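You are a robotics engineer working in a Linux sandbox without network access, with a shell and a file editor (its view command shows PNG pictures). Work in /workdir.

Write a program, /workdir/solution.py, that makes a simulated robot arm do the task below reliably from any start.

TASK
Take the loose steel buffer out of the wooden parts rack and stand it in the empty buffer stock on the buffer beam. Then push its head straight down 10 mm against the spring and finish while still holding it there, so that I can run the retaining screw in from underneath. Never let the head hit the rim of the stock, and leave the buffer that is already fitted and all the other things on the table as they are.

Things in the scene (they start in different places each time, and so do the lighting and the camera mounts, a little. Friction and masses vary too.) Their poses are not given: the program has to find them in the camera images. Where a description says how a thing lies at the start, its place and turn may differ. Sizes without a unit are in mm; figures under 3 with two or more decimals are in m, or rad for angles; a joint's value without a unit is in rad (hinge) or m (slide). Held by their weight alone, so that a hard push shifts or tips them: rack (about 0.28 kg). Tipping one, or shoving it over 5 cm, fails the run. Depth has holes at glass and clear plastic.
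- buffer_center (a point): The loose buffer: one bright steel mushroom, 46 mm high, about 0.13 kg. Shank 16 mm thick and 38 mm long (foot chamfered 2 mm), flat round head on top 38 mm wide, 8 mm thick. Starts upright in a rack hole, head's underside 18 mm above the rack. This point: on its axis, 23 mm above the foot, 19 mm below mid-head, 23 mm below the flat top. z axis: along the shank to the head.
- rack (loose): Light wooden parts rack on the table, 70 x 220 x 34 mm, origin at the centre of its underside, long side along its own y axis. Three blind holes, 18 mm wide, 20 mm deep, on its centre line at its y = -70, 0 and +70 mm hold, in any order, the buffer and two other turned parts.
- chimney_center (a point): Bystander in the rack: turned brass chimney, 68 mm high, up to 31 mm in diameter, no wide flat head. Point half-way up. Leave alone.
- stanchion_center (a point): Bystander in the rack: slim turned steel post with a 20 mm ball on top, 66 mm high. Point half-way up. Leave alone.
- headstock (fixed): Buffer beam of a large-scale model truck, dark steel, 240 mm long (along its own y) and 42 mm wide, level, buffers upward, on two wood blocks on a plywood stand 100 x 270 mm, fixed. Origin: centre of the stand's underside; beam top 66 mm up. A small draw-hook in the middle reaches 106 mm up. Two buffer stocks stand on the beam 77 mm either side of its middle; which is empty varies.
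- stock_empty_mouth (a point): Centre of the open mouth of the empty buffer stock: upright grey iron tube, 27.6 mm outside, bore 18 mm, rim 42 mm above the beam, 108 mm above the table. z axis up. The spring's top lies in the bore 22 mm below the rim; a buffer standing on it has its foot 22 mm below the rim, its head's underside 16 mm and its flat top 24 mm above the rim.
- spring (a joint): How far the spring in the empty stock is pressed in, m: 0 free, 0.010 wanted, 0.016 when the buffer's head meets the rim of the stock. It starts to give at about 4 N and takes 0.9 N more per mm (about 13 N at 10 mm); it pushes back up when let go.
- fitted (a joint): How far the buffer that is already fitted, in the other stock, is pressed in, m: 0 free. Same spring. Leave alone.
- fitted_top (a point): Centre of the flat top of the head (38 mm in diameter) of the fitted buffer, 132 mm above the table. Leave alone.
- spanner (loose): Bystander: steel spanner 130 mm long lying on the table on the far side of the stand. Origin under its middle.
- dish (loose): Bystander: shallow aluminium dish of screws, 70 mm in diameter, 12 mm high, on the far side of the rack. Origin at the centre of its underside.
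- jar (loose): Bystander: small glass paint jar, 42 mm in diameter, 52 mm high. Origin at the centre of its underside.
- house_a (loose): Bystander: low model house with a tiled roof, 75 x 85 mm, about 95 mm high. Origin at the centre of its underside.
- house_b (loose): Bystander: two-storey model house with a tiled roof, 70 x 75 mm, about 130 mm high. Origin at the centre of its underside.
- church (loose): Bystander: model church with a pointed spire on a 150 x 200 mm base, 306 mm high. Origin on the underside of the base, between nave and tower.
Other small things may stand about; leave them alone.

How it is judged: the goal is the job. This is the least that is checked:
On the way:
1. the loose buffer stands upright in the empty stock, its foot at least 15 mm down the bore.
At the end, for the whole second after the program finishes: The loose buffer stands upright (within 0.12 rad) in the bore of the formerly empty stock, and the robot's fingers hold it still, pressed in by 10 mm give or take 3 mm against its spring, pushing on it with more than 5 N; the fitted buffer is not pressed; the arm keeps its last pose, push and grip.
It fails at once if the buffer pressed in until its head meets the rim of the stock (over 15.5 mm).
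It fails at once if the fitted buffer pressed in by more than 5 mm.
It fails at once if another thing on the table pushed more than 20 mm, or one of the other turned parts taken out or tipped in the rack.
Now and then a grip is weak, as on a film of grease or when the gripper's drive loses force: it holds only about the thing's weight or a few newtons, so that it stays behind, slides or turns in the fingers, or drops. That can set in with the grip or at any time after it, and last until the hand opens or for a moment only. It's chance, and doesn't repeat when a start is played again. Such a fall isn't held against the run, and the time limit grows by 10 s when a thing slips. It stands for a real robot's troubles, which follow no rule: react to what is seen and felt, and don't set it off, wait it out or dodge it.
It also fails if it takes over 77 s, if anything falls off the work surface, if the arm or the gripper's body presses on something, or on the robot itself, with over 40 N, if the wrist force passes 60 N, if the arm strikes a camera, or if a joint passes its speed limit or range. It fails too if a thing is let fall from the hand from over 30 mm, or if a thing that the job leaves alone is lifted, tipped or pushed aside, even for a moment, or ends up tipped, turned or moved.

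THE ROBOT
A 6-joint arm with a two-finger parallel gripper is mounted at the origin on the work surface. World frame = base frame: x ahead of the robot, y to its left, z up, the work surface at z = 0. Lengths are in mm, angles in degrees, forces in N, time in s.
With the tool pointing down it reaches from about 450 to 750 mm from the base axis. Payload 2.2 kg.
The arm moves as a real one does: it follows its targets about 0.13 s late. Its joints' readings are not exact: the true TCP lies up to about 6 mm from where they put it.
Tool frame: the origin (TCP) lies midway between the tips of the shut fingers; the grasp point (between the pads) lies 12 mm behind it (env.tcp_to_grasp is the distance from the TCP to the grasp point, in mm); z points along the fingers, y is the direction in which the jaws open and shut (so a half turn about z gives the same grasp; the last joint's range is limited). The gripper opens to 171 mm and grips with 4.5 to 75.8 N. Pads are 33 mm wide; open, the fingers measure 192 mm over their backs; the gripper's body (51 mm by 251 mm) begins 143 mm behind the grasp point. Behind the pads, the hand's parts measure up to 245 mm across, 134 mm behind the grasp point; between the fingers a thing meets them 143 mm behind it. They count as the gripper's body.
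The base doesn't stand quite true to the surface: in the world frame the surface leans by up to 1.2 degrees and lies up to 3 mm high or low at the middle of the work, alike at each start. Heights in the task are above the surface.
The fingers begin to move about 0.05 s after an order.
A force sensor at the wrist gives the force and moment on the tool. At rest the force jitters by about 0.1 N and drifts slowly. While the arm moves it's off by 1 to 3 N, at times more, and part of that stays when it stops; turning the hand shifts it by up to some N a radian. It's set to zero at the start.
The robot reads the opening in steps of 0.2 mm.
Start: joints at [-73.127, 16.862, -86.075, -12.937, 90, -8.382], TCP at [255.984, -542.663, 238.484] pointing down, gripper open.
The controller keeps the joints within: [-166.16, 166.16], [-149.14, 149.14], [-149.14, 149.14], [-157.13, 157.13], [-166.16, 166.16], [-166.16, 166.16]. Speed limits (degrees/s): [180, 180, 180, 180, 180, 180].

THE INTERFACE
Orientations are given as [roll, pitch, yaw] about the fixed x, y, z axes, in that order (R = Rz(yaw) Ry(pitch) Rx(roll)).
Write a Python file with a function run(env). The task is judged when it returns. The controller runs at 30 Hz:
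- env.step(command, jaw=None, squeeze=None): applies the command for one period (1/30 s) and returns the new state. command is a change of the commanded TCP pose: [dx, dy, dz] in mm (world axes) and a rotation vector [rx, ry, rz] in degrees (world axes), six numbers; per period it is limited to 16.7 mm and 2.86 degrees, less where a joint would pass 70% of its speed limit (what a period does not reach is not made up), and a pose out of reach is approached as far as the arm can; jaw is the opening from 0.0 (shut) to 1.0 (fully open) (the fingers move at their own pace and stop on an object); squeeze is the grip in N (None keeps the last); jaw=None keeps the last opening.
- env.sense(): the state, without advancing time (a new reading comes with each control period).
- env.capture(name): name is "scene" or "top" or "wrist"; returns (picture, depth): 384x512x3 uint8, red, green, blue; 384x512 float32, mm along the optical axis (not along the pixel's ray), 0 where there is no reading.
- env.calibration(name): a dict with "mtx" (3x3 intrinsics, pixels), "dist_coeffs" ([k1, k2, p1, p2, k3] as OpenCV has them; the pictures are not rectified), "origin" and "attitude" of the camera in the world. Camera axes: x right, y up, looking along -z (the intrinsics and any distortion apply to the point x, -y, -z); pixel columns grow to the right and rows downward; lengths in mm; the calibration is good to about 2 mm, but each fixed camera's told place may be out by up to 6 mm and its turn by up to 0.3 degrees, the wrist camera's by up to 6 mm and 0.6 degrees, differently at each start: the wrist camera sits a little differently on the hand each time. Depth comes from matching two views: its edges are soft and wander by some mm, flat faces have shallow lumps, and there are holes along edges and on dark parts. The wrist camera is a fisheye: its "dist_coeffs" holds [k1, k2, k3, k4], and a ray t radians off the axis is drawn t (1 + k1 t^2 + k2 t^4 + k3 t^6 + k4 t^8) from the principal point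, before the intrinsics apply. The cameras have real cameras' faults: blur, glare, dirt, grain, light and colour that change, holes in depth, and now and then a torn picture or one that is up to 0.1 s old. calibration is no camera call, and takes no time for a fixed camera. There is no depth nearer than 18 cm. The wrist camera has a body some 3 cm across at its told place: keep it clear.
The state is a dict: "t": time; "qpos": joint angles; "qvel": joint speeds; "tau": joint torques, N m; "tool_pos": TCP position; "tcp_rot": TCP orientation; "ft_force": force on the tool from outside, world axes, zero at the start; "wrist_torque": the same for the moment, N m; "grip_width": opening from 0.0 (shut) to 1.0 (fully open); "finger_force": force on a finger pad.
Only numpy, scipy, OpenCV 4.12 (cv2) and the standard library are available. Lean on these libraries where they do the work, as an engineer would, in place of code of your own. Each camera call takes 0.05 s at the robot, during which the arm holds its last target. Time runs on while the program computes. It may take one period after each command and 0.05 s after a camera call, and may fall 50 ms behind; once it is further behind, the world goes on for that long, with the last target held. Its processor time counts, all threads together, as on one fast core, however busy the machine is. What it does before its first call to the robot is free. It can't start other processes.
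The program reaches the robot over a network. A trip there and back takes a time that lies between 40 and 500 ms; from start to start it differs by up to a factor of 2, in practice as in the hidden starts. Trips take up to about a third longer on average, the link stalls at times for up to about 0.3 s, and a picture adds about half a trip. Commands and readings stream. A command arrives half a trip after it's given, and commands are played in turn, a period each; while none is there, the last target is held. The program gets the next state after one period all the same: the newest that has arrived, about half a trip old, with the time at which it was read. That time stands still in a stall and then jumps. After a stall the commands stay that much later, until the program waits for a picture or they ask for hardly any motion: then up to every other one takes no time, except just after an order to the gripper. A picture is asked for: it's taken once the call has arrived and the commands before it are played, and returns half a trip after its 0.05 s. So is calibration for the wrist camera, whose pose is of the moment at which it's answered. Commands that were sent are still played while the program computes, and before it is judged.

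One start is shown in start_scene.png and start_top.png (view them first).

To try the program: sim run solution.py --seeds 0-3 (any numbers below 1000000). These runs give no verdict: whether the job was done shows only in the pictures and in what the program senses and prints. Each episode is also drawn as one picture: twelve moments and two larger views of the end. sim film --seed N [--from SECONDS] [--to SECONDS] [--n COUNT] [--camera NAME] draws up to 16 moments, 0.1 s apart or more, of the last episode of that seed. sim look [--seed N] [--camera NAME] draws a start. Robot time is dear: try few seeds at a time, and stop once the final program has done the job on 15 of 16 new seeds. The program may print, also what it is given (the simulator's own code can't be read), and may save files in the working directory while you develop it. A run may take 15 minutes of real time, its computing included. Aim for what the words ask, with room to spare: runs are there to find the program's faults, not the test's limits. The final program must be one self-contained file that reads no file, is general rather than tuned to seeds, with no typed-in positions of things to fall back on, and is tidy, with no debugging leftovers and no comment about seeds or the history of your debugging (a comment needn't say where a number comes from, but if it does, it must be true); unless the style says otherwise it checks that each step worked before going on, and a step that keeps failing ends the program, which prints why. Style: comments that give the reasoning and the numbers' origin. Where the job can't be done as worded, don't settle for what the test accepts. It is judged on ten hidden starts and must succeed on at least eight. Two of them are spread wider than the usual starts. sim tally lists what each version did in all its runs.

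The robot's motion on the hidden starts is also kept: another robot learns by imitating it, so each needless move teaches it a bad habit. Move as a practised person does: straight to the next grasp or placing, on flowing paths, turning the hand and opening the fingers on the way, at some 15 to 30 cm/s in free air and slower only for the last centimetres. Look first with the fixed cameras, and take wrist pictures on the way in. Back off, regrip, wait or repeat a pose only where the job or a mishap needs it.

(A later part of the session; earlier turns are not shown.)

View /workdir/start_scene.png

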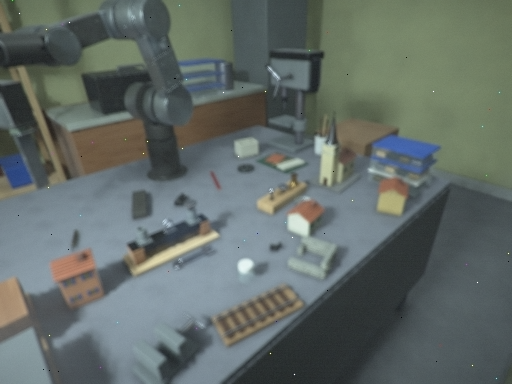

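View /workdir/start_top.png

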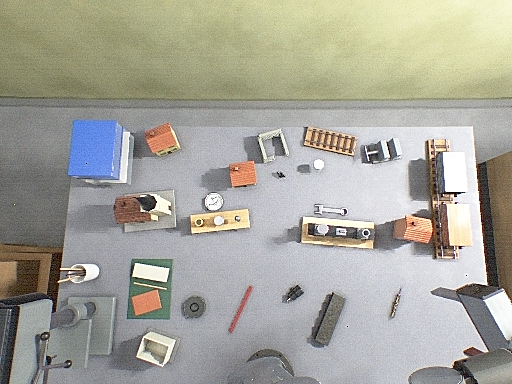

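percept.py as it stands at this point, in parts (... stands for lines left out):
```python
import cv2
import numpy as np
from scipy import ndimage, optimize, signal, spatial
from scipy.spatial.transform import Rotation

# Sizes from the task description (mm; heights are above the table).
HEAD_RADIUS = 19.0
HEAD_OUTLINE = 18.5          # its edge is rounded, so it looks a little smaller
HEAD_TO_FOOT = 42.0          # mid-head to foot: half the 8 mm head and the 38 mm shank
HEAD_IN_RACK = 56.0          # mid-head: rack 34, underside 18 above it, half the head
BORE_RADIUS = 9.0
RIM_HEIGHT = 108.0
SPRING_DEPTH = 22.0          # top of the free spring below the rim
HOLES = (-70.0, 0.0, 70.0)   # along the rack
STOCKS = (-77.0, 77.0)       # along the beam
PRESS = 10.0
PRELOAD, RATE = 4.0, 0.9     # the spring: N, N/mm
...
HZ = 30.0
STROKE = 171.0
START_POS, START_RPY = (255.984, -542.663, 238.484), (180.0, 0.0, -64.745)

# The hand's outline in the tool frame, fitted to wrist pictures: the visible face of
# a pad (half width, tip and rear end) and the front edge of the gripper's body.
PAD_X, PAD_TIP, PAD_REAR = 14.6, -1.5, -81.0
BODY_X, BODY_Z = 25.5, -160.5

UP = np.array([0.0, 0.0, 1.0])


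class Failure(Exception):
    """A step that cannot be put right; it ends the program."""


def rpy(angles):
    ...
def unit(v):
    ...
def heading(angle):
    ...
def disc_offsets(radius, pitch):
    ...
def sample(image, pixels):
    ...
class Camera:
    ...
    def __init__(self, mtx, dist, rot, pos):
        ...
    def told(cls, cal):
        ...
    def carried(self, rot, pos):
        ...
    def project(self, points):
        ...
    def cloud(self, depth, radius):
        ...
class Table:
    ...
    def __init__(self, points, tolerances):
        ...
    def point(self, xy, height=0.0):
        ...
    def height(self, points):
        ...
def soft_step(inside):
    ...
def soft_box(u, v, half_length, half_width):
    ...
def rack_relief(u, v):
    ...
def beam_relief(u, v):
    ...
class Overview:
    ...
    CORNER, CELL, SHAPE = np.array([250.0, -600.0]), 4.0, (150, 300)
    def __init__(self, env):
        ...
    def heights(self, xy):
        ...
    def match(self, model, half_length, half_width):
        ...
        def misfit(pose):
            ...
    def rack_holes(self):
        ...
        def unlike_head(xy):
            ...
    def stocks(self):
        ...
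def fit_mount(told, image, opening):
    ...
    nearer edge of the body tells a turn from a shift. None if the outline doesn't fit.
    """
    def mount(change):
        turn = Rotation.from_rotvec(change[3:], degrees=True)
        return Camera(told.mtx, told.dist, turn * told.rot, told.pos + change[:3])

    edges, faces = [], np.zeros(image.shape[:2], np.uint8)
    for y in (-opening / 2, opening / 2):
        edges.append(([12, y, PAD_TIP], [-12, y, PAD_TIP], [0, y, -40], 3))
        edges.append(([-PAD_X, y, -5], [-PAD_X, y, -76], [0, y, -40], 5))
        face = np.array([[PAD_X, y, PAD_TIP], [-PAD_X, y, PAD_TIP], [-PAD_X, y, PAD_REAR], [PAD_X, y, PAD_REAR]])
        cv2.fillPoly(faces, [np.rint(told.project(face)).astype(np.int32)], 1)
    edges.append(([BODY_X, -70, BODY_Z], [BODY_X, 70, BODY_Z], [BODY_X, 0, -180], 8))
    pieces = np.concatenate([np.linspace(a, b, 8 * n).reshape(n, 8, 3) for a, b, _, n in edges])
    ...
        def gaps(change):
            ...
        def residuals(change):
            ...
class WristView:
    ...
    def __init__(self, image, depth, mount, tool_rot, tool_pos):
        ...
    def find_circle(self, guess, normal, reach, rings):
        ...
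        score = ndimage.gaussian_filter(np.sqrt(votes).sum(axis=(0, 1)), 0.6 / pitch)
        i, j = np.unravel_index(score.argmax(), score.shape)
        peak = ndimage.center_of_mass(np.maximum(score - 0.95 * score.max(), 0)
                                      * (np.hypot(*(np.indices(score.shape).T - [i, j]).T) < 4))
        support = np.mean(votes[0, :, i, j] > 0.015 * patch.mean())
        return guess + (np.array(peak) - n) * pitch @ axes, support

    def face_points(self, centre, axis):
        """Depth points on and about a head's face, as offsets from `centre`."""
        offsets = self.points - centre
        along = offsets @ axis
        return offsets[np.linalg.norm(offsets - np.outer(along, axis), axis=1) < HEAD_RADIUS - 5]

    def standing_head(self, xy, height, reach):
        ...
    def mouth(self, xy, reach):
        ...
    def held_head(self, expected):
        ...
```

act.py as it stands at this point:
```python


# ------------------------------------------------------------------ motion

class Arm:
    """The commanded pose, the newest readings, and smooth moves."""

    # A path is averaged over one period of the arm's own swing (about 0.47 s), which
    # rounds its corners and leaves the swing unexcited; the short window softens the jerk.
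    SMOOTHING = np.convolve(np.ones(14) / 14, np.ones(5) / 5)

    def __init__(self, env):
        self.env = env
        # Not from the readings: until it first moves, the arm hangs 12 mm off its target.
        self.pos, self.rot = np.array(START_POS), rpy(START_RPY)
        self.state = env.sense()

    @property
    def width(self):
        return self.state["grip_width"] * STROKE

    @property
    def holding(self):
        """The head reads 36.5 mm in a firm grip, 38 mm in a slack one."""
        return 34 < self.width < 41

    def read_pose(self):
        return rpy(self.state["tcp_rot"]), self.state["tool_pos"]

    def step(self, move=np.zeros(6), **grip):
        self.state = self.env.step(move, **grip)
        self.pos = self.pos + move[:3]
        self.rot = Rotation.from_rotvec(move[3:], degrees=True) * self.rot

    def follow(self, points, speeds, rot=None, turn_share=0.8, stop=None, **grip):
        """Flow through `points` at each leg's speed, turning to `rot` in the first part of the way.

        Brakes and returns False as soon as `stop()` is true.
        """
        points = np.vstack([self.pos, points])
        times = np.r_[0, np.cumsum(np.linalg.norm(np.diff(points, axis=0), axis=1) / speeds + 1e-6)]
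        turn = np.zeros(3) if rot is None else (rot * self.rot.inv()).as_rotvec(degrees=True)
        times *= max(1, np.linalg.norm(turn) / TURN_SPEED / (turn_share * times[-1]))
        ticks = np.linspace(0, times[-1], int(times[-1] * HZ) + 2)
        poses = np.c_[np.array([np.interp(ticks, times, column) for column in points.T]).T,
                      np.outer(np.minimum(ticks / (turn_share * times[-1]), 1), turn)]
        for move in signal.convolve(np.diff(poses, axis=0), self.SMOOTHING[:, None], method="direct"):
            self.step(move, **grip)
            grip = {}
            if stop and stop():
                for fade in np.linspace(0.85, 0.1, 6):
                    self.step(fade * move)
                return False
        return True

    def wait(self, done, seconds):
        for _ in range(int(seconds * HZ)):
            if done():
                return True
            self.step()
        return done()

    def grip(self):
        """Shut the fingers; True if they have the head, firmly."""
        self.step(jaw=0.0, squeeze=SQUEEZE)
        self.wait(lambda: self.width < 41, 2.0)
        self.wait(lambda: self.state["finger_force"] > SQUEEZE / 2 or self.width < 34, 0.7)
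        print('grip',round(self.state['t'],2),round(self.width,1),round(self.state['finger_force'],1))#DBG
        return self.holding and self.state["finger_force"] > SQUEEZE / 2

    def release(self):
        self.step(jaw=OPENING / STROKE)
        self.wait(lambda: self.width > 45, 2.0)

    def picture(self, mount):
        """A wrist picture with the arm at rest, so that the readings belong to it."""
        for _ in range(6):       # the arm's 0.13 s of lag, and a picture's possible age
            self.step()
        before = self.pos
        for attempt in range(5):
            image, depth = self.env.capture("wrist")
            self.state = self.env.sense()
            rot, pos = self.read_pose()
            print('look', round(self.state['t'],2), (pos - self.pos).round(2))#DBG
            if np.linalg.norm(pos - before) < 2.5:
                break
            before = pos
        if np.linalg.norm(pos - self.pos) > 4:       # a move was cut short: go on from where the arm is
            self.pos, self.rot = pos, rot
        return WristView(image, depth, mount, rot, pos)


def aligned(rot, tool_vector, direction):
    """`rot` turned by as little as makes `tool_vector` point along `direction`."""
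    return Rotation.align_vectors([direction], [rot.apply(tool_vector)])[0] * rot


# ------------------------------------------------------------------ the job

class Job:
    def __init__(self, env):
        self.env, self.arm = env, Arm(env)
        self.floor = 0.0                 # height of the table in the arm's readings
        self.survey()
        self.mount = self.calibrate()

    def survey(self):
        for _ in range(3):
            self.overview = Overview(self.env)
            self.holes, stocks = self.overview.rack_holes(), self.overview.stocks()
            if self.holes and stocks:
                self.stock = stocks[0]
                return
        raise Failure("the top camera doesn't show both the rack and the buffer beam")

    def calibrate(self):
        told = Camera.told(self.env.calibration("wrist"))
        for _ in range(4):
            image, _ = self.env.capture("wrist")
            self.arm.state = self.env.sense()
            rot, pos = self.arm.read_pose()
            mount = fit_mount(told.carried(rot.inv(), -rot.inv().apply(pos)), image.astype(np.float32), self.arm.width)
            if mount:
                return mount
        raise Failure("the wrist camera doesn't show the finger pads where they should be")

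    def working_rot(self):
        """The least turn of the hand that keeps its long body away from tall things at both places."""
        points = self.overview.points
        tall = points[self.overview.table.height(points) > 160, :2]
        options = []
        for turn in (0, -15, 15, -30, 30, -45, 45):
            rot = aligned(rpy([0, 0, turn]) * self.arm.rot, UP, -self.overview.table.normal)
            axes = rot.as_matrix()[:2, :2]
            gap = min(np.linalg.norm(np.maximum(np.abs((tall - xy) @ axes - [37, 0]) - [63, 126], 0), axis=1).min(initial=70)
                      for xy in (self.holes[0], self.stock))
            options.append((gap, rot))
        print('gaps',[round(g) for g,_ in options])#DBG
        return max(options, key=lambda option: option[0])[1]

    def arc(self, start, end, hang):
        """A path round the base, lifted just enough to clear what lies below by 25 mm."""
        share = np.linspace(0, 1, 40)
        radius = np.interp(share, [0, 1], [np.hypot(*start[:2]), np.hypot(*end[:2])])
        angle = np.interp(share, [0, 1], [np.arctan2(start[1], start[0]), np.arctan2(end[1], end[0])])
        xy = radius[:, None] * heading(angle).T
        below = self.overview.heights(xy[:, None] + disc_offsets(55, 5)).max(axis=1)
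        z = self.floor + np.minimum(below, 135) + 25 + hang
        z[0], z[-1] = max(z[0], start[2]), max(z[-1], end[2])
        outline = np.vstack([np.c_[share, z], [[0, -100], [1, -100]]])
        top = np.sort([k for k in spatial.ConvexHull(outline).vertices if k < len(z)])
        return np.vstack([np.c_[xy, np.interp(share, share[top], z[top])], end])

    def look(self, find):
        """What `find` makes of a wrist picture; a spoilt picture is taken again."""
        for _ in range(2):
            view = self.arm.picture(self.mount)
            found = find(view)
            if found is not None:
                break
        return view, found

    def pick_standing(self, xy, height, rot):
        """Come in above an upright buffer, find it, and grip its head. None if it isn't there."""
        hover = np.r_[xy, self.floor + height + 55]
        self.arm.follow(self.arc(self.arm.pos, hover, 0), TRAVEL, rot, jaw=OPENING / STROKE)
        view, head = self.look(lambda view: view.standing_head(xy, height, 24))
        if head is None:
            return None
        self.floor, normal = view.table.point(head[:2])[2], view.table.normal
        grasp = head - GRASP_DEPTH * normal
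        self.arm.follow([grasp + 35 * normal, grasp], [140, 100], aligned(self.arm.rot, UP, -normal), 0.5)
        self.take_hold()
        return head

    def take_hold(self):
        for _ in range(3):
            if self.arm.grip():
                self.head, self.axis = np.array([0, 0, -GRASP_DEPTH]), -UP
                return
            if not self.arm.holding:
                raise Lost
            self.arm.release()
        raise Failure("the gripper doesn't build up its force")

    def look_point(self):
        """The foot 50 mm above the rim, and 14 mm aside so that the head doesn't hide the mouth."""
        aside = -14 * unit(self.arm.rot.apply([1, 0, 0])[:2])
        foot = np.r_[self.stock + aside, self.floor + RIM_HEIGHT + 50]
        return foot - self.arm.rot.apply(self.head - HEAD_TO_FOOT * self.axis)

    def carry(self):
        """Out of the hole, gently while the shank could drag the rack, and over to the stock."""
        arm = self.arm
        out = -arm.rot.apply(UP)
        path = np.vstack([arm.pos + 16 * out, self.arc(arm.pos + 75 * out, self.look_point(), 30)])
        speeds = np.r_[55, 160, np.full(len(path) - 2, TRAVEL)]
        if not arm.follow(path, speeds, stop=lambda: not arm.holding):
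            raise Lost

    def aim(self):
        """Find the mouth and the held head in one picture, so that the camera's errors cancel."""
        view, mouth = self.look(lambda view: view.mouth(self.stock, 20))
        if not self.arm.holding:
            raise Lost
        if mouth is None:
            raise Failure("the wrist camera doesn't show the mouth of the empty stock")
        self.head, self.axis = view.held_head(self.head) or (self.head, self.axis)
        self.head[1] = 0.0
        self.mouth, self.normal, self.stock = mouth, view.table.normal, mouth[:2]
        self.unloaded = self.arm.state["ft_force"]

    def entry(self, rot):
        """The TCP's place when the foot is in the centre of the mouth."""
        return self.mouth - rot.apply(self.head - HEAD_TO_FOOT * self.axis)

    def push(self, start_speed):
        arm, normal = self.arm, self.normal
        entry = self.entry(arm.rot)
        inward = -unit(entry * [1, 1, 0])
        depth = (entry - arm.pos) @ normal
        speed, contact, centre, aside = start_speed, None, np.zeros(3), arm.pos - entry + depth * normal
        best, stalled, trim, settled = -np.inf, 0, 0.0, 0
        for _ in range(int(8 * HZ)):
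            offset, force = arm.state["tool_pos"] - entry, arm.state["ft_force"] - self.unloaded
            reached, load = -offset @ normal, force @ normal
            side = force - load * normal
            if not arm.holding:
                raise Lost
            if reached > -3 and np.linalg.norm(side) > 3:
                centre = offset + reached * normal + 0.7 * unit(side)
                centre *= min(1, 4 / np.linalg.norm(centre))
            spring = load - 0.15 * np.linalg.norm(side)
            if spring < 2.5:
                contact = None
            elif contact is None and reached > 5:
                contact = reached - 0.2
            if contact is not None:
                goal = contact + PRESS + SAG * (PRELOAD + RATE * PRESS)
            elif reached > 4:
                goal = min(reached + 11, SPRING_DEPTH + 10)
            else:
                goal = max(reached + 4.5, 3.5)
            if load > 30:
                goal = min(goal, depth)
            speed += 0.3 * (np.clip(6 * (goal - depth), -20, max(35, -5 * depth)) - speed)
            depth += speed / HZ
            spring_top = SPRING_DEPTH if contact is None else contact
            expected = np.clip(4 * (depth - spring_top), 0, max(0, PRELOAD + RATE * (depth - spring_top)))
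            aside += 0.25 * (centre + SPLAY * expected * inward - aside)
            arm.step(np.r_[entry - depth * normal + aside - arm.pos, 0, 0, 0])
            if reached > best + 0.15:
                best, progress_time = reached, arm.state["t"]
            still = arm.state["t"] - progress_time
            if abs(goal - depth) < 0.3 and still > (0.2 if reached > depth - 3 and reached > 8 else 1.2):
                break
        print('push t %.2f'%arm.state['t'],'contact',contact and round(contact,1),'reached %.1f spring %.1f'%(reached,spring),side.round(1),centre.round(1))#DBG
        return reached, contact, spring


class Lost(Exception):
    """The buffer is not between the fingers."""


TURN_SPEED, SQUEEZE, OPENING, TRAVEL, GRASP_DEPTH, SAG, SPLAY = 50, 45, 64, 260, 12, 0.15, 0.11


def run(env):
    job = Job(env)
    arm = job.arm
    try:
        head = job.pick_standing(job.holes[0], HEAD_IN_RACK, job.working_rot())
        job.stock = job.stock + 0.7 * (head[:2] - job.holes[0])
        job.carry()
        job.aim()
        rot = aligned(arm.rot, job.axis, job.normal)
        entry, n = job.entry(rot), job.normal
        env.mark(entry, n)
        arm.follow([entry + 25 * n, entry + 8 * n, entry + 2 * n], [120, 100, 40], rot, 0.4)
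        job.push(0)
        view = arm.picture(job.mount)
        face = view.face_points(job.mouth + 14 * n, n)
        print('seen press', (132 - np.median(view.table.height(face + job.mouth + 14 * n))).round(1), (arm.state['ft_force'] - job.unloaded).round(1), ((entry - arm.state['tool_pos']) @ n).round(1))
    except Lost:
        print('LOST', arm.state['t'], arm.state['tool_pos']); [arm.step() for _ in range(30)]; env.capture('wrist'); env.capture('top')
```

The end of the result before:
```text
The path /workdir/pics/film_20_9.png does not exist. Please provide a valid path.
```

```bash
cd /workdir; ls pics; cat > t3.py <<'E'
from percept import *
import pickle,glob
np.set_printoptions(suppress=True,linewidth=200,precision=1,floatmode='fixed')
Q=[];P=[];RR=[]
for f in sorted(glob.glob('d/r_*.pkl')):
    L=pickle.load(open(f,'rb'));i=[k for k,e in enumerate(L) if e[0]=='mark'][0];ref,n=L[i][1:];S=[e[3] for e in L[i:] if e[0]=='step']
    F0=S[0]['ft_force'];d=np.array([(ref-s['tool_pos'])@n for s in S]);R=rpy(S[-1]['tcp_rot']).inv()
    F=R.apply([s['ft_force']-F0 for s in S]);O=R.apply([s['tool_pos']-ref for s in S])
    print(f,*[(F[(d>a)&(d<b)].mean(0),O[(d>a)&(d<b)].mean(0)[:2]) for a,b in((4,9),(15,20))])
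    for e in L[::5]:
        if e[0]=='step': Q.append(e[3]['qpos']);P.append(e[3]['tool_pos']);RR.append(e[3]['tcp_rot'])
Q=np.radians(Q);P=np.array(P)
def fk(p,Q):
    q1=Q[:,0];a=Q[:,1];b=Q[:,1]-Q[:,2];c=b+Q[:,3]
    r=p[1]*np.sin(a)+p[2]*np.sin(b)+p[3]*np.sin(c);z=p[0]+p[1]*np.cos(a)+p[2]*np.cos(b)+p[3]*np.cos(c)
    return np.c_[r*np.cos(q1)-p[4]*np.sin(q1),r*np.sin(q1)+p[4]*np.cos(q1),z]+p[5]*rpy(RR).apply(UP)
r=optimize.least_squares(lambda p:(fk(p,Q)-P).ravel(),[120,400,380,100,100,300.]);print(r.x,abs(r.fun).max(),np.degrees(Q).min(0),np.degrees(Q).max(0))
E
python3 t3.py | sed 's/array//g'
```

```text
film_16_0.png
film_16_1.png
film_19_2.png
film_19_3.png
film_19_4.png
film_27_10.png
film_27_3.png
film_27_4.png
film_27_5.png
film_27_6.png
film_27_7.png
film_27_8.png
film_27_9.png
d/r_414809.pkl (([-0.1,  0.1,  0.2]), ([-0.1, -0.1])) (([-0.8, -0.4,  0.5]), ([-0.3,  0.1]))
d/r_417933.pkl (([-0.6, -0.1, -0.2]), ([-0.0,  0.0])) (([-0.6, -0.0, -0.1]), ([-0.1,  0.3]))
d/r_426545.pkl (([ 0.3, -0.1, -0.0]), ([-0.0, -0.1])) (([-0.2,  0.0, -0.2]), ([-0.1,  0.1]))
d/r_426584.pkl (([-1.5, -1.0, -0.4]), ([-0.3, -0.2])) (([-2.4, -2.0, -0.9]), ([-0.5, -0.2]))
d/r_427355.pkl (([-0.8, -1.8, -0.9]), ([-0.1, -0.4])) (([-1.5, -3.7, -1.2]), ([-0.4, -0.5]))
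d/r_440648.pkl (([-1.2, -0.1, -0.4]), ([-0.2, -0.2])) (([-2.1, -0.9, -0.2]), ([-0.4, -0.0]))
d/r_446780.pkl (([-1.0,  0.6, -0.2]), ([-0.2, -0.0])) (([-0.9,  0.9, -0.3]), ([-0.1,  0.1]))
d/r_453013.pkl (([-0.8, -0.6, -0.4]), ([-0.1, -0.1])) (([-1.3, -0.7, -0.4]), ([-0.2,  0.2]))
d/r_454184.pkl (([-0.2,  0.4, -0.1]), ([-0.0, -0.0])) (([-0.4,  0.7, -0.1]), ([-0.1,  0.3]))
[319.2 314.7 287.2 222.4  87.4 317.6] 3.979039320256561e-13 [ -73.1  -12.8 -137.9  -59.4   89.5   -8.4] [ 22.7  47.5 -76.1 -12.6  91.0 102.5]
```

```bash
cd /workdir; python3 - <<'E'
s=open('percept.py').read()
s=s.replace("BODY_X, BODY_Z = 25.5, -160.5\n","BODY_X, BODY_Z = 25.5, -160.5\nPAD_BIAS = -0.55             # along y: without it a held head, which the pads centre, looks off by so much\n")
s=s.replace("for y in (-opening / 2, opening / 2):","for y in (PAD_BIAS - opening / 2, PAD_BIAS + opening / 2):")
i=s.index("    def face_points(")
s=s[:i]+'''    def face(self, centre, axis, reach):
        """Depth points over a head's face, up to `reach` along its axis from `centre`."""
        along = (self.points - centre) @ axis
        aside = np.linalg.norm(self.points - centre - np.outer(along, axis), axis=1)
        return self.points[(aside < HEAD_RADIUS - 5) & (np.abs(along) < reach)]

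    def head_outline(self, guess, axis, reach):
        """Mid-head from its outline, which lies 1.5 mm higher; and the share of it that shows."""
        centre, support = self.find_circle(guess + 1.5 * axis, axis, reach, [(HEAD_OUTLINE, 0)])
        return centre - 1.5 * axis, support

    def standing_head(self, xy, height):
        """Mid-head of an upright buffer expected within 24 mm of `xy` at `height`, or None."""
        centre, support = self.head_outline(self.table.point(xy, height), self.table.normal, 24)
        rise = self.table.height(self.face(centre, self.table.normal, 200)) - height - HALF_HEAD
        # The other parts stand some 20 mm higher. Glare can blank the depth; then the outline decides.
        flat = len(rise) < 30 or np.mean(np.abs(rise) < 5) > 0.8
        print('head',centre.round(1),round(support,2),len(rise),np.median(rise).round(1),(centre[:2]-xy).round(1))#DBG
        return centre if flat and support > 0.7 else None

    def mouth(self, xy):
        """Centre of the stock's mouth, a dark bore within a lighter rim, within 20 mm of `xy`; or None."""
        centre, support = self.find_circle(self.table.point(xy, RIM_HEIGHT), self.table.normal, 20,
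                                           [(BORE_RADIUS, 1), (STOCK_RADIUS, -1)])
        print('mouth',centre.round(1),round(support,2),(centre[:2]-xy).round(1))#DBG
        return centre if support > 0.7 else None

    def held_head(self, head, axis):
        """Mid-head and axis of the held buffer in the tool frame, measured near the expected ones.

        A slip may have let it slide along the pads or turn about the jaws' axis, the only
        turn they allow. What the picture doesn't show is left as expected.
        """
        centre, axis = self.tool_pos + self.tool_rot.apply(head), self.tool_rot.apply(axis)
        jaws = self.tool_rot.apply([0, 1, 0])
        for reach in (35, 12):
            face = self.face(centre, axis, reach) - centre
            if len(face) > 60:
                across = np.cross(jaws, axis)
                slope, rise = stats.theilslopes(face[::2] @ axis, face[::2] @ across, method="joint")[:2]
                print('face',len(face),np.degrees(slope).round(1))#DBG
                top = centre + rise * axis
                if abs(slope) > 0.03:        # the depth's lumps alone tilt the face by up to 0.02
                    axis = unit(axis - slope * across)
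                centre = top - HALF_HEAD * axis
            found, support = self.head_outline(centre, axis, 10)
            if support > 0.7:
                centre = found
        head = self.tool_rot.inv().apply(centre - self.tool_pos)
        print('held',head.round(2),round(support,2))#DBG
        # The pads centre the head about as exactly as the picture places it: take the mean.
        return head * [1, 0.5, 1], self.tool_rot.inv().apply(axis)
'''
s=s.replace("signal, spatial","signal, spatial, stats").replace("BORE_RADIUS = 9.0","BORE_RADIUS, STOCK_RADIUS = 9.0, 13.8").replace("HEAD_RADIUS = 19.0","HEAD_RADIUS, HALF_HEAD = 19.0, 4.0")
open('percept.py','w').write(s)
E
cat > act.py <<'E'


# ------------------------------------------------------------------ motion

class Arm:
    """The commanded pose, the newest readings, and smooth moves."""

    # A path is averaged over one period of the arm's own swing (about 0.47 s), which
    # rounds its corners and leaves the swing unexcited; the short window softens the jerk.
    SMOOTHING = np.convolve(np.ones(14) / 14, np.ones(5) / 5)

    def __init__(self, env):
        self.env = env
        # Not from the readings: until it first moves, the arm hangs 12 mm off its target.
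        self.pos, self.rot = np.array(START_POS), rpy(START_RPY)
        self.state = env.sense()

    @property
    def width(self):
        return self.state["grip_width"] * STROKE

    @property
    def holding(self):
        """The head reads 36.5 mm in a firm grip, 38 mm in a slack one."""
        return 34 < self.width < 41

    def read_pose(self):
        return rpy(self.state["tcp_rot"]), self.state["tool_pos"]

    def step(self, move=np.zeros(6), **grip):
        self.state = self.env.step(move, **grip)
        self.pos = self.pos + move[:3]
        self.rot = Rotation.from_rotvec(move[3:], degrees=True) * self.rot

    def plan(self, points, speeds, rot=None, turn_share=0.8):
        """Steps that flow through `points` at each leg's speed, turning to `rot` in the first part."""
        points = np.vstack([self.pos, points])
        times = np.r_[0, np.cumsum(np.linalg.norm(np.diff(points, axis=0), axis=1) / speeds + 1e-6)]
        turn = np.zeros(3) if rot is None else (rot * self.rot.inv()).as_rotvec(degrees=True)
        times *= max(1, np.linalg.norm(turn) / TURN_SPEED / (turn_share * times[-1]))
        ticks = np.linspace(0, times[-1], int(times[-1] * HZ) + 2)
        poses = np.c_[np.array([np.interp(ticks, times, column) for column in points.T]).T,
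                      np.outer(np.minimum(ticks / (turn_share * times[-1]), 1), turn)]
        return signal.convolve(np.diff(poses, axis=0), self.SMOOTHING[:, None], method="direct")

    def follow(self, moves, **grip):
        for move in moves:
            self.step(move, **grip)
            grip = {}

    def carry(self, moves):
        """Follow `moves` with the buffer in the hand; brake as soon as it's gone."""
        for move in moves:
            self.step(move)
            if not self.holding:
                self.follow(np.outer(np.linspace(0.9, 0.1, 8), move))
                raise Lost

    def wait(self, done, seconds):
        for _ in range(int(seconds * HZ)):
            if done():
                break
            self.step()

    def grip(self):
        """Shut the fingers on the head; if the drive doesn't build up its force, open and try again."""
        def firm():
            return self.state["finger_force"] > SQUEEZE / 2

        for _ in range(3):
            self.step(jaw=0.0, squeeze=SQUEEZE)
            self.wait(lambda: self.width < 41 or firm(), 2.0)
            self.wait(lambda: self.width < 34 or firm(), 0.7)
            print('grip',round(self.state['t'],2),round(self.width,1),round(self.state['finger_force'],1))#DBG
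            if not self.holding:
                raise Lost
            if firm():
                return
            self.release()
        raise Failure("the gripper doesn't build up its force")

    def release(self):
        self.step(jaw=OPENING / STROKE)
        self.wait(lambda: self.width > 45, 2.0)

    def picture(self, mount):
        """A wrist picture with the arm at rest, so that the readings belong to it."""
        self.follow(np.zeros((6, 6)))        # the arm's 0.13 s of lag, and a picture's possible age
        before = self.pos
        for _ in range(5):
            image, depth = self.env.capture("wrist")
            self.state = self.env.sense()
            rot, pos = self.read_pose()
            print('look', round(self.state['t'],2), (pos - self.pos).round(2))#DBG
            if np.linalg.norm(pos - before) < 4:
                break
            before = pos
        if np.linalg.norm(pos - self.pos) > 8:       # a move was cut short: go on from where the arm is
            self.pos, self.rot = pos, rot
        return WristView(image, depth, mount, rot, pos)


def aligned(rot, tool_vector, direction):
    """`rot` turned by as little as makes `tool_vector` point along `direction`."""
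    return Rotation.align_vectors([direction], [rot.apply(tool_vector)])[0] * rot


def outward(pos):
    return unit(pos * [1, 1, 0])


# ------------------------------------------------------------------ the job

class Job:
    def __init__(self, env):
        self.env, self.arm = env, Arm(env)
        self.floor = 0.0                 # height of the table in the arm's readings
        self.survey()
        self.mount = self.calibrate()
        self.upright_rot = self.working_rot()

    def survey(self):
        for _ in range(3):
            self.overview = Overview(self.env)
            self.holes, stocks = self.overview.rack_holes(), self.overview.stocks()
            if self.holes and stocks:
                self.stock = stocks[0]
                return
        raise Failure("the top camera doesn't show both the rack and the buffer beam")

    def calibrate(self):
        told = Camera.told(self.env.calibration("wrist"))
        for _ in range(4):
            image, _ = self.env.capture("wrist")
            self.arm.state = self.env.sense()
            rot, pos = self.arm.read_pose()
            on_hand = told.carried(rot.inv(), -rot.inv().apply(pos))
            mount = fit_mount(on_hand, image.astype(np.float32), self.arm.width)
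            if mount:
                return mount
        raise Failure("the wrist camera doesn't show the finger pads where they should be")

    def working_rot(self):
        """The least turn of the hand that keeps its long body 70 mm from tall things at both places."""
        points = self.overview.points
        tall = points[self.overview.table.height(points) > 160, :2]

        def gap(rot):
            # Seen from above, body and camera fill x = -26..100 and y = -126..126 of the tool frame.
            local = [(tall - xy) @ rot.as_matrix()[:2, :2] for xy in (self.holes[0], self.stock)]
            outside = np.maximum(np.abs(np.vstack(local) - [37, 0]) - [63, 126], 0)
            return np.linalg.norm(outside, axis=1).min(initial=70)

        return max((aligned(rpy([0, 0, turn]) * self.arm.rot, UP, -self.overview.table.normal)
                    for turn in (0, -15, 15, -30, 30, -45, 45)), key=gap)

    def arc(self, start, end, hang):
        """A path round the base on which whatever hangs `hang` below the TCP clears things by 25 mm."""
        share = np.linspace(0, 1, 40)
        radius = np.interp(share, [0, 1], [np.hypot(*start[:2]), np.hypot(*end[:2])])
        angle = np.interp(share, [0, 1], [np.arctan2(start[1], start[0]), np.arctan2(end[1], end[0])])
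        xy = radius[:, None] * heading(angle).T
        # 55 mm covers the open fingers and the map's error. What is higher than the fitted
        # buffer and the houses on the way is the robot itself, as it stood at the start.
        below = self.overview.heights(xy[:, None] + disc_offsets(55, 5)).max(axis=1)
        z = self.floor + np.minimum(below, 135) + 25 + hang
        z[0], z[-1] = max(z[0], start[2]), max(z[-1], end[2])
        # Like a string stretched over the obstacles: the upper side of their convex hull.
        hull = spatial.ConvexHull(np.vstack([np.c_[share, z], [[0, -100], [1, -100]]]))
        top = np.sort([k for k in hull.vertices if k < len(z)])
        return np.vstack([np.c_[xy, np.interp(share, share[top], z[top])], end])

    def look(self, find):
        """A wrist picture and what `find` makes of it; a second one in case the first was spoilt."""
        for _ in range(2):
            view = self.arm.picture(self.mount)
            found = find(view)
            if found is not None:
                break
        return view, found

    # -------------------------------------------------------------- taking the buffer

    def find_standing(self, xy, height):
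        """Come in above the place of an upright buffer and find its mid-head, or None."""
        hover = np.r_[xy, self.floor + height + 55]
        self.arm.follow(self.arm.plan(self.arc(self.arm.pos, hover, 0), TRAVEL, self.upright_rot),
                        jaw=OPENING / STROKE)
        view, head = self.look(lambda view: view.standing_head(xy, height))
        self.floor, self.normal = view.table.point(xy)[2], view.table.normal
        return head

    def find_in_rack(self):
        for hole in self.holes:
            head = self.find_standing(hole, HEAD_IN_RACK)
            if head is not None:
                # Most of the top camera's error here is its error at the stock too.
                self.stock = self.stock + 0.7 * (head[:2] - hole)
                return head
        raise Failure("the wrist camera doesn't show the buffer in any hole of the rack")

    def grip_standing(self, head):
        """Line up in the first half of the way down, then grip the head by its rim."""
        rot = aligned(self.arm.rot, UP, -self.normal)
        grasp = head - GRASP_DEPTH * self.normal
        self.arm.follow(self.arm.plan([grasp + 35 * self.normal, grasp], [140, 100], rot, 0.5))
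        self.take_hold(np.array([0, 0, -GRASP_DEPTH]), self.normal)

    def take_hold(self, head, axis):
        self.head, self.axis = head, self.arm.rot.inv().apply(axis)
        self.unloaded = self.arm.state["ft_force"] - WEIGHT * UP
        self.arm.grip()

    # -------------------------------------------------------------- bringing it to the stock

    def foot(self, rot):
        """From the TCP to the held buffer's foot."""
        return rot.apply(self.head - HEAD_TO_FOOT * self.axis)

    def look_point(self, rot):
        """The foot 50 mm above the rim, and 14 mm aside so that the head doesn't hide the mouth."""
        aside = -14 * unit(rot.apply([1, 0, 0])[:2])
        return np.r_[self.stock + aside, self.floor + RIM_HEIGHT + 50] - self.foot(rot)

    def carry_from_rack(self):
        """Straight up, gently while the shank could drag the light rack, then over to the stock."""
        arm = self.arm
        path = np.vstack([arm.pos + 16 * self.normal,
                          self.arc(arm.pos + 75 * self.normal, self.look_point(arm.rot), 30)])
        moves = arm.plan(path, np.r_[55, 160, np.full(len(path) - 2, TRAVEL)])
        # As the joints reverse, their friction swings the TCP 2 mm towards the base within
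        # the first 0.4 s, which is more than the shank's play in the hole: steer against it.
        moves[2:12, :3] += 0.16 * outward(arm.pos)
        arm.carry(moves)

    def aim(self):
        """Find the mouth and the held head in one picture, so that the camera's errors cancel."""
        view, mouth = self.look(lambda view: view.mouth(self.stock))
        if not self.arm.holding:
            raise Lost
        if mouth is None:
            raise Failure("the wrist camera doesn't show the mouth of the empty stock")
        self.head, self.axis = view.held_head(self.head, self.axis)
        self.mouth, self.normal, self.stock = mouth, view.table.normal, mouth[:2]
        self.floor = view.table.point(self.stock)[2]
        self.unloaded = self.arm.state["ft_force"]

    def lower_to_mouth(self, aside):
        """Line the foot up over the mouth on the way down; returns its speed 3 mm above the rim."""
        arm = self.arm
        rot = aligned(arm.rot, self.axis, self.normal)
        self.mouth = self.mouth + aside * unit(np.cross(rot.apply([0, 1, 0]), self.normal))
        entry = self.mouth - self.foot(rot)
        self.env.mark(entry, self.normal)#DBG
        moves = arm.plan(entry + np.outer([25, 7, -4], self.normal), [120, 90, 30], rot, 0.35)
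        heights = (arm.pos + np.cumsum(moves[:, :3], axis=0) - entry) @ self.normal
        moves = moves[heights > 3]
        arm.carry(moves)
        return -moves[-1, :3] @ self.normal * HZ

    # -------------------------------------------------------------- pressing

    def loads(self):
        """The force along the bore, less the share of wall friction, and the force across it."""
        force = self.arm.state["ft_force"] - self.unloaded
        side = force - (force @ self.normal) * self.normal
        return force @ self.normal - WALL_FRICTION * np.linalg.norm(side), side

    def push(self, speed):
        """Feel down the bore to the spring and on by 10 mm; returns the contact's place, or None.

        Depths are those of the foot below the rim. The readings may be 0.6 s behind the
        commands, so the target is kept on a leash: never further ahead of the last reading
        than would be harmless if the foot had met something there.
        """
        arm, normal = self.arm, self.normal
        entry = self.mouth - self.foot(arm.rot)
        depth = (entry - arm.pos) @ normal
        aside, bore = arm.pos - entry + depth * normal, np.zeros(3)
        contact, deepest, moved_at = None, -np.inf, arm.state["t"]
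        for _ in range(int(10 * HZ)):
            offset = arm.state["tool_pos"] - entry
            reached = -offset @ normal
            load, side = self.loads()
            # The preload shows as a step of 4 N; the sensor wanders by about 1 N at this pace.
            if load < 2.5:
                contact = None
            elif contact is None and reached > 5:
                contact = reached - 0.2      # half of the travel between two readings
            if contact is not None:
                goal = contact + PRESS + SAG * spring_force(PRESS)
            elif reached > 3.2:
                goal = min(reached + 11, SPRING_DEPTH + PRESS)
            else:
                goal = max(reached + 5, 4.5)     # 5 mm against the rim would be about 30 N
            if load > 25:
                goal = min(goal, depth)
            speed += 0.3 * (np.clip(6 * (goal - depth), -20, 35) - speed)
            depth += speed / HZ

            # A side force means the shank lies on the chamfer or the wall, so the bore's
            # centre is about the play further that way. Under load the arm also bends outward.
            if reached > -3 and np.linalg.norm(side) > 3:
                bore = offset + reached * normal + 0.7 * unit(side)
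                bore *= min(1, 4 / np.linalg.norm(bore))
            pressed = max(depth - (SPRING_DEPTH if contact is None else contact), 0)
            bend = SPLAY * min(4 * pressed, spring_force(pressed)) * outward(entry)
            aside += 0.25 * (bore - bend - aside)
            arm.carry([np.r_[entry - depth * normal + aside - arm.pos, 0, 0, 0]])

            if reached > deepest + 0.15:
                deepest, moved_at = reached, arm.state["t"]
            arrived = reached > max(depth - 3.5, 8)
            if abs(goal - depth) < 0.3 and arm.state["t"] - moved_at > (0.1 if arrived else 1.2):
                break
        print('push t %.2f'%arm.state['t'],'contact',contact and round(contact,1),'reached %.1f spring %.1f'%(reached,load),side.round(1),bore.round(1))#DBG
        return None if contact is None else entry - contact * normal

    def measure_press(self, contact):
        """How far the spring is in, three ways: by the force, by the head's height, by the travel."""
        view = self.arm.picture(self.mount)
        if not self.arm.holding:
            raise Lost
        felt = (self.loads()[0] - PRELOAD) / RATE
        head = view.tool_pos + view.tool_rot.apply(self.head)
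        face = view.face(head + 15 * self.normal, self.normal, 25)
        top = np.median(view.table.height(face)) if len(face) > 60 else view.table.height(head) + HALF_HEAD
        seen = HEAD_IN_STOCK + HALF_HEAD - top
        travelled = seen if contact is None else (contact - view.tool_pos) @ self.normal
        print('felt %.1f seen %.1f travelled %.1f'%(felt,seen,travelled),len(face))#DBG
        return felt, seen, travelled

    def press(self, speed):
        """Press the buffer in and check it. False if it didn't get into the bore."""
        arm = self.arm
        for _ in range(4):
            contact = self.push(speed)
            for _ in range(3):
                felt, seen, travelled = self.measure_press(contact)
                if seen < -12:
                    return False
                if felt < 5 or abs(felt - seen) > 4:
                    break
                # A short slip spoils only the travel, and friction only the force.
                short = PRESS - np.median([felt, seen, travelled])
                if abs(short) < 1.2:
                    print(f"Holding the buffer {PRESS - short:.1f} mm in, with {spring_force(felt):.1f} N.")
                    return True
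                arm.carry(arm.plan([arm.pos - min(short, 4) * (1 + SAG * RATE) * self.normal], 20))
            print("The buffer slid or stuck; letting it stand on the spring and gripping it anew.")
            # Unload the spring first, or it would throw the buffer out.
            back = max(seen, 0) + SAG * max(self.loads()[0], 0) + 0.5
            arm.carry(arm.plan([arm.pos + back * self.normal], 40))
            arm.release()
            head = np.array([0, 0, -GRASP_DEPTH])
            grasp = self.mouth + (HEAD_IN_STOCK - RIM_HEIGHT) * self.normal - arm.rot.apply(head)
            arm.follow(arm.plan([grasp], 60))
            self.take_hold(head, self.normal)
            speed = 0.0
        raise Failure("the buffer keeps slipping or sticking when it is pressed")

    def fit(self):
        """From the look point to the finished press."""
        # A miss would most likely be along the pads, where nothing centres the buffer.
        for aside in (0.0, 0.0, 2.5, -2.5):
            self.aim()
            if self.press(self.lower_to_mouth(aside)):
                return
            print("The foot missed the bore; aiming again.")
            self.arm.carry(self.arm.plan([self.arm.pos + 35 * self.normal, self.look_point(self.arm.rot)], 120))
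        raise Failure("the foot keeps missing the bore")

    # -------------------------------------------------------------- the whole

    def do(self):
        head = self.find_in_rack()
        hole, place = head[:2], "rack"
        for _ in range(5):
            try:
                if place == "stock":
                    self.mouth = head - (HEAD_IN_STOCK - RIM_HEIGHT) * self.normal
                    self.grip_standing(head)
                    if self.press(0.0):
                        return
                elif place == "rack":
                    self.grip_standing(head)
                    self.carry_from_rack()
                else:
                    self.pick_fallen()
                return self.fit()
            except Lost:
                print(f"The buffer left the fingers at {self.arm.state['t']:.1f} s; looking for it.")
            place = "table"
            for name, xy, height in (("rack", hole, HEAD_IN_RACK), ("stock", self.stock, HEAD_IN_STOCK)):
                if np.hypot(*(self.arm.read_pose()[1][:2] - xy)) < 45:
                    head = self.find_standing(xy, height)
                    if head is not None:
                        place = name
        raise Failure("the buffer keeps slipping from the fingers")

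    def pick_fallen(self):
        self.arm.follow(np.zeros((30,6)),jaw=OPENING/STROKE);self.env.capture('wrist');self.env.capture('top')
        raise Failure('fallen')


def spring_force(pressed):
    return PRELOAD + RATE * pressed


class Lost(Exception):
    """The buffer is not between the fingers."""


TURN_SPEED, SQUEEZE, OPENING, TRAVEL, GRASP_DEPTH, SAG, SPLAY = 50, 45, 64, 260, 12, 0.17, 0.11
WEIGHT, WALL_FRICTION, HEAD_IN_STOCK = 1.3, 0.12, 128.0


def run(env):
    try:
        Job(env).do()
    except Failure as failure:
        print(f"Stopped: {failure}.")
E
cat percept.py act.py wrap.py > dev.py; sim run dev.py --seeds 11-14 | grep -v "look \|drawn"; sim tally | tail -2
cat > drop.py <<'E'

_step0=_Rec.step
def _st(s,c,**k):
    if not hasattr(s,'n'): s.n=None;s.rng=np.random.default_rng(int(s.L[0][2]['origin'][0]*1000)+SALT);s.at=int(s.rng.uniform(*WHEN))
    if s.n is None and k.get('jaw')==0.0: s.n=0
    if s.n is not None:
        s.n+=1
        if s.n==s.at: k=dict(jaw=39.5/171);print('forced drop')
        if s.n==s.at+4: k=dict(jaw=0.0)
    return _step0(s,c,**k)
_Rec.step=_st
E
(cat percept.py act.py wrap.py drop.py; echo "SALT=0;WHEN=(42,95)") > devd.py; sim run devd.py --seeds 20-27 | grep -v "look \|peaks\|printed"
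```

```text
seed 11: ran (13.38 s, 0.07 s of it while the program computed)
  peaks (forces smoothed over 0.04 s; joint_speed as a share of its limit): {'wrist_N': 14.22, 'joint_speed': 0.21}
  printed:
    head [ 393.1 -328.4   44.3] 1.0 224 0.0 [1.1 2.3]
    grip 4.81 36.5 45.6
    mouth [456.1   2.9  99.1] 1.0 [ 2.3 -5.7]
    face 370 0.6
    face 369 0.6
    held [  0.1   -0.07 -12.12] 1.0
    push t 11.43 contact 21.6 reached 32.0 spring 13.8 [-4.8  1.5 -0.1] [-0.   0.2 -0. ]
    felt 10.9 seen 10.1 travelled 10.4 369
    Holding the buffer 10.4 mm in, with 13.8 N.
    log 423075
seed 12: ran (15.4 s, 0.18 s of it while the program computed)
  peaks (forces smoothed over 0.04 s; joint_speed as a share of its limit): {'wrist_N': 13.91, 'joint_speed': 0.14}
  printed:
    head [598.7 195.7  50.4] 1.0 263 0.0 [ -2.6 -12.6]
    grip 7.24 36.5 45.5
    mouth [571.  -87.8 100.7] 1.0 [-0.8  1.6]
    face 378 -0.1
    face 372 0.0
    held [ -0.95  -0.03 -11.41] 0.96
    push t 13.49 contact 21.9 reached 31.9 spring 13.5 [-5.   3.5 -0.1] [0.1 0.5 0. ]
    felt 10.8 seen 9.9 travelled 10.0 380
    Holding the buffer 10.0 mm in, with 13.7 N.
    log 434919
seed 13: ran (17.07 s, 0.1 s of it while the program computed)
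  peaks (forces smoothed over 0.04 s; joint_speed as a share of its limit): {'wrist_N': 13.93, 'joint_speed': 0.16}
  printed:
    head [469.  233.1  51.4] 1.0 255 -0.6 [ -8.7 -11.9]
    grip 7.75 36.5 45.5
    mouth [ 607.3 -180.   104.9] 1.0 [-7.5 -0.9]
    face 377 -0.2
    face 372 -0.3
    held [-0.8   0.09 -9.3 ] 1.0
    push t 15.00 contact 23.8 reached 33.4 spring 13.3 [-5.2  2.7 -0.1] [-0.3  0.5 -0. ]
    felt 10.2 seen 10.4 travelled 9.6 371
    Holding the buffer 10.2 mm in, with 13.2 N.
    log 451243
seed 14: ran (15.0 s, 0.12 s of it while the program computed)
  peaks (forces smoothed over 0.04 s; joint_speed as a share of its limit): {'wrist_N': 12.72, 'joint_speed': 0.28}
  printed:
    head [664.7 120.5  50.2] 1.0 256 0.2 [ -1.2 -11.5]
    grip 7.03 36.3 45.0
    mouth [431.9  -1.8  96.8] 1.0 [0.4 2.5]
    face 375 -1.0
    face 364 -0.6
    held [-0.23  0.82 -6.68] 0.98
    push t 13.08 contact 20.3 reached 30.6 spring 13.9 [-2.8  0.9 -0. ] [0.3 0.1 0. ]
    felt 10.9 seen 9.8 travelled 10.2 373
    Holding the buffer 10.2 mm in, with 13.8 N.
    log 447499
4 run
version 6, dev.py: 4 runs, on seeds 11-14; peak wrist force 14 N, highest fall 0 mm, largest shift of a thing to be left alone 1 mm
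The program as it stands hasn't run.
seed 20: ran (13.67 s, 0.13 s of it while the program computed)
    head [414.9 238.7  49.4] 1.0 245 -0.3 [ 0.3 -1.2]
    grip 7.52 36.5 45.1
    forced drop
    The buffer left the fingers at 10.5 s; looking for it.
    Stopped: fallen.
    log 448561
seed 21: ran (11.38 s, 0.14 s of it while the program computed)
    head [ 438.9 -188.    47.5] 1.0 248 -0.0 [-7.5 -5.2]
    grip 5.77 36.3 45.0
    forced drop
    The buffer left the fingers at 8.2 s; looking for it.
    Stopped: fallen.
    log 448320
seed 22: ran (16.03 s, 0.14 s of it while the program computed)
    head [549.2  76.3  47.1] 1.0 240 0.2 [ 0.7 -1.6]
    grip 7.27 36.8 27.7
    forced drop
    mouth [ 460.5 -295.8   96. ] 1.0 [-2.   1.5]
    The buffer left the fingers at 10.7 s; looking for it.
    head [ 459.2 -308.6  115.8] 0.96 215 -57.9 [ -3.3 -11.2]
    head [ 459.1 -308.7  115.7] 0.94 218 -57.1 [ -3.4 -11.3]
    Stopped: fallen.
    log 421214
seed 23: ran (14.62 s, 0.12 s of it while the program computed)
    head [ 482.7 -255.7   47.8] 1.0 249 -0.5 [-4.2 -0.7]
    grip 5.03 36.5 45.0
    forced drop
    mouth [557.3  93.  102.9] 0.54 [ 15.6 -14.4]
    mouth [557.8  95.2 102.9] 0.46 [ 16.  -12.2]
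    The buffer left the fingers at 8.9 s; looking for it.
    head [541.7 104.7 122.6] 0.98 268 -0.4 [-0.1 -2.7]
    grip 11.65 36.5 45.4
    push t 12.68 contact 21.3 reached 31.6 spring 12.9 [-1.5 -0.2 -0. ] [0. 0. 0.]
    felt 9.7 seen 10.4 travelled 10.3 380
    Holding the buffer 10.3 mm in, with 12.7 N.
    log 438408
seed 24: ran (11.83 s, 0.1 s of it while the program computed)
    head [561.5 165.3  46.8] 1.0 251 0.5 [  3.6 -12.3]
    grip 6.79 36.8 26.0
    forced drop
    The buffer left the fingers at 8.9 s; looking for it.
    Stopped: fallen.
    log 438445
seed 25: ran (9.88 s, 0.17 s of it while the program computed)
    head [ 422.8 -158.7   43.6] 1.0 242 0.1 [-1.7  2.1]
    grip 5.3 36.5 45.4
    forced drop
    The buffer left the fingers at 7.0 s; looking for it.
    Stopped: fallen.
    log 423723
seed 26: ran (10.52 s, 0.12 s of it while the program computed)
    head [ 494.9 -108.3   50.5] 1.0 199 -0.5 [ 2.9 -3.1]
    grip 5.68 36.5 45.5
    forced drop
    The buffer left the fingers at 7.5 s; looking for it.
    Stopped: fallen.
    log 452665
seed 27: ran (11.62 s, 0.09 s of it while the program computed)
    head [451.5 149.6  48.8] 1.0 244 0.1 [-2.2 -3.5]
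    grip 6.82 36.3 45.1
    forced drop
    The buffer left the fingers at 8.6 s; looking for it.
    Stopped: fallen.
    log 425674
seed 20 drawn, picture: /workdir/pics/film_39_20.png
seed 21 drawn, picture: /workdir/pics/film_39_21.png
seed 22 drawn, picture: /workdir/pics/film_39_22.png
seed 23 drawn, picture: /workdir/pics/film_39_23.png
seed 24 drawn, picture: /workdir/pics/film_39_24.png
seed 25 drawn, picture: /workdir/pics/film_39_25.png
seed 26 drawn, picture: /workdir/pics/film_39_26.png
seed 27 drawn, picture: /workdir/pics/film_39_27.png
8 run
```

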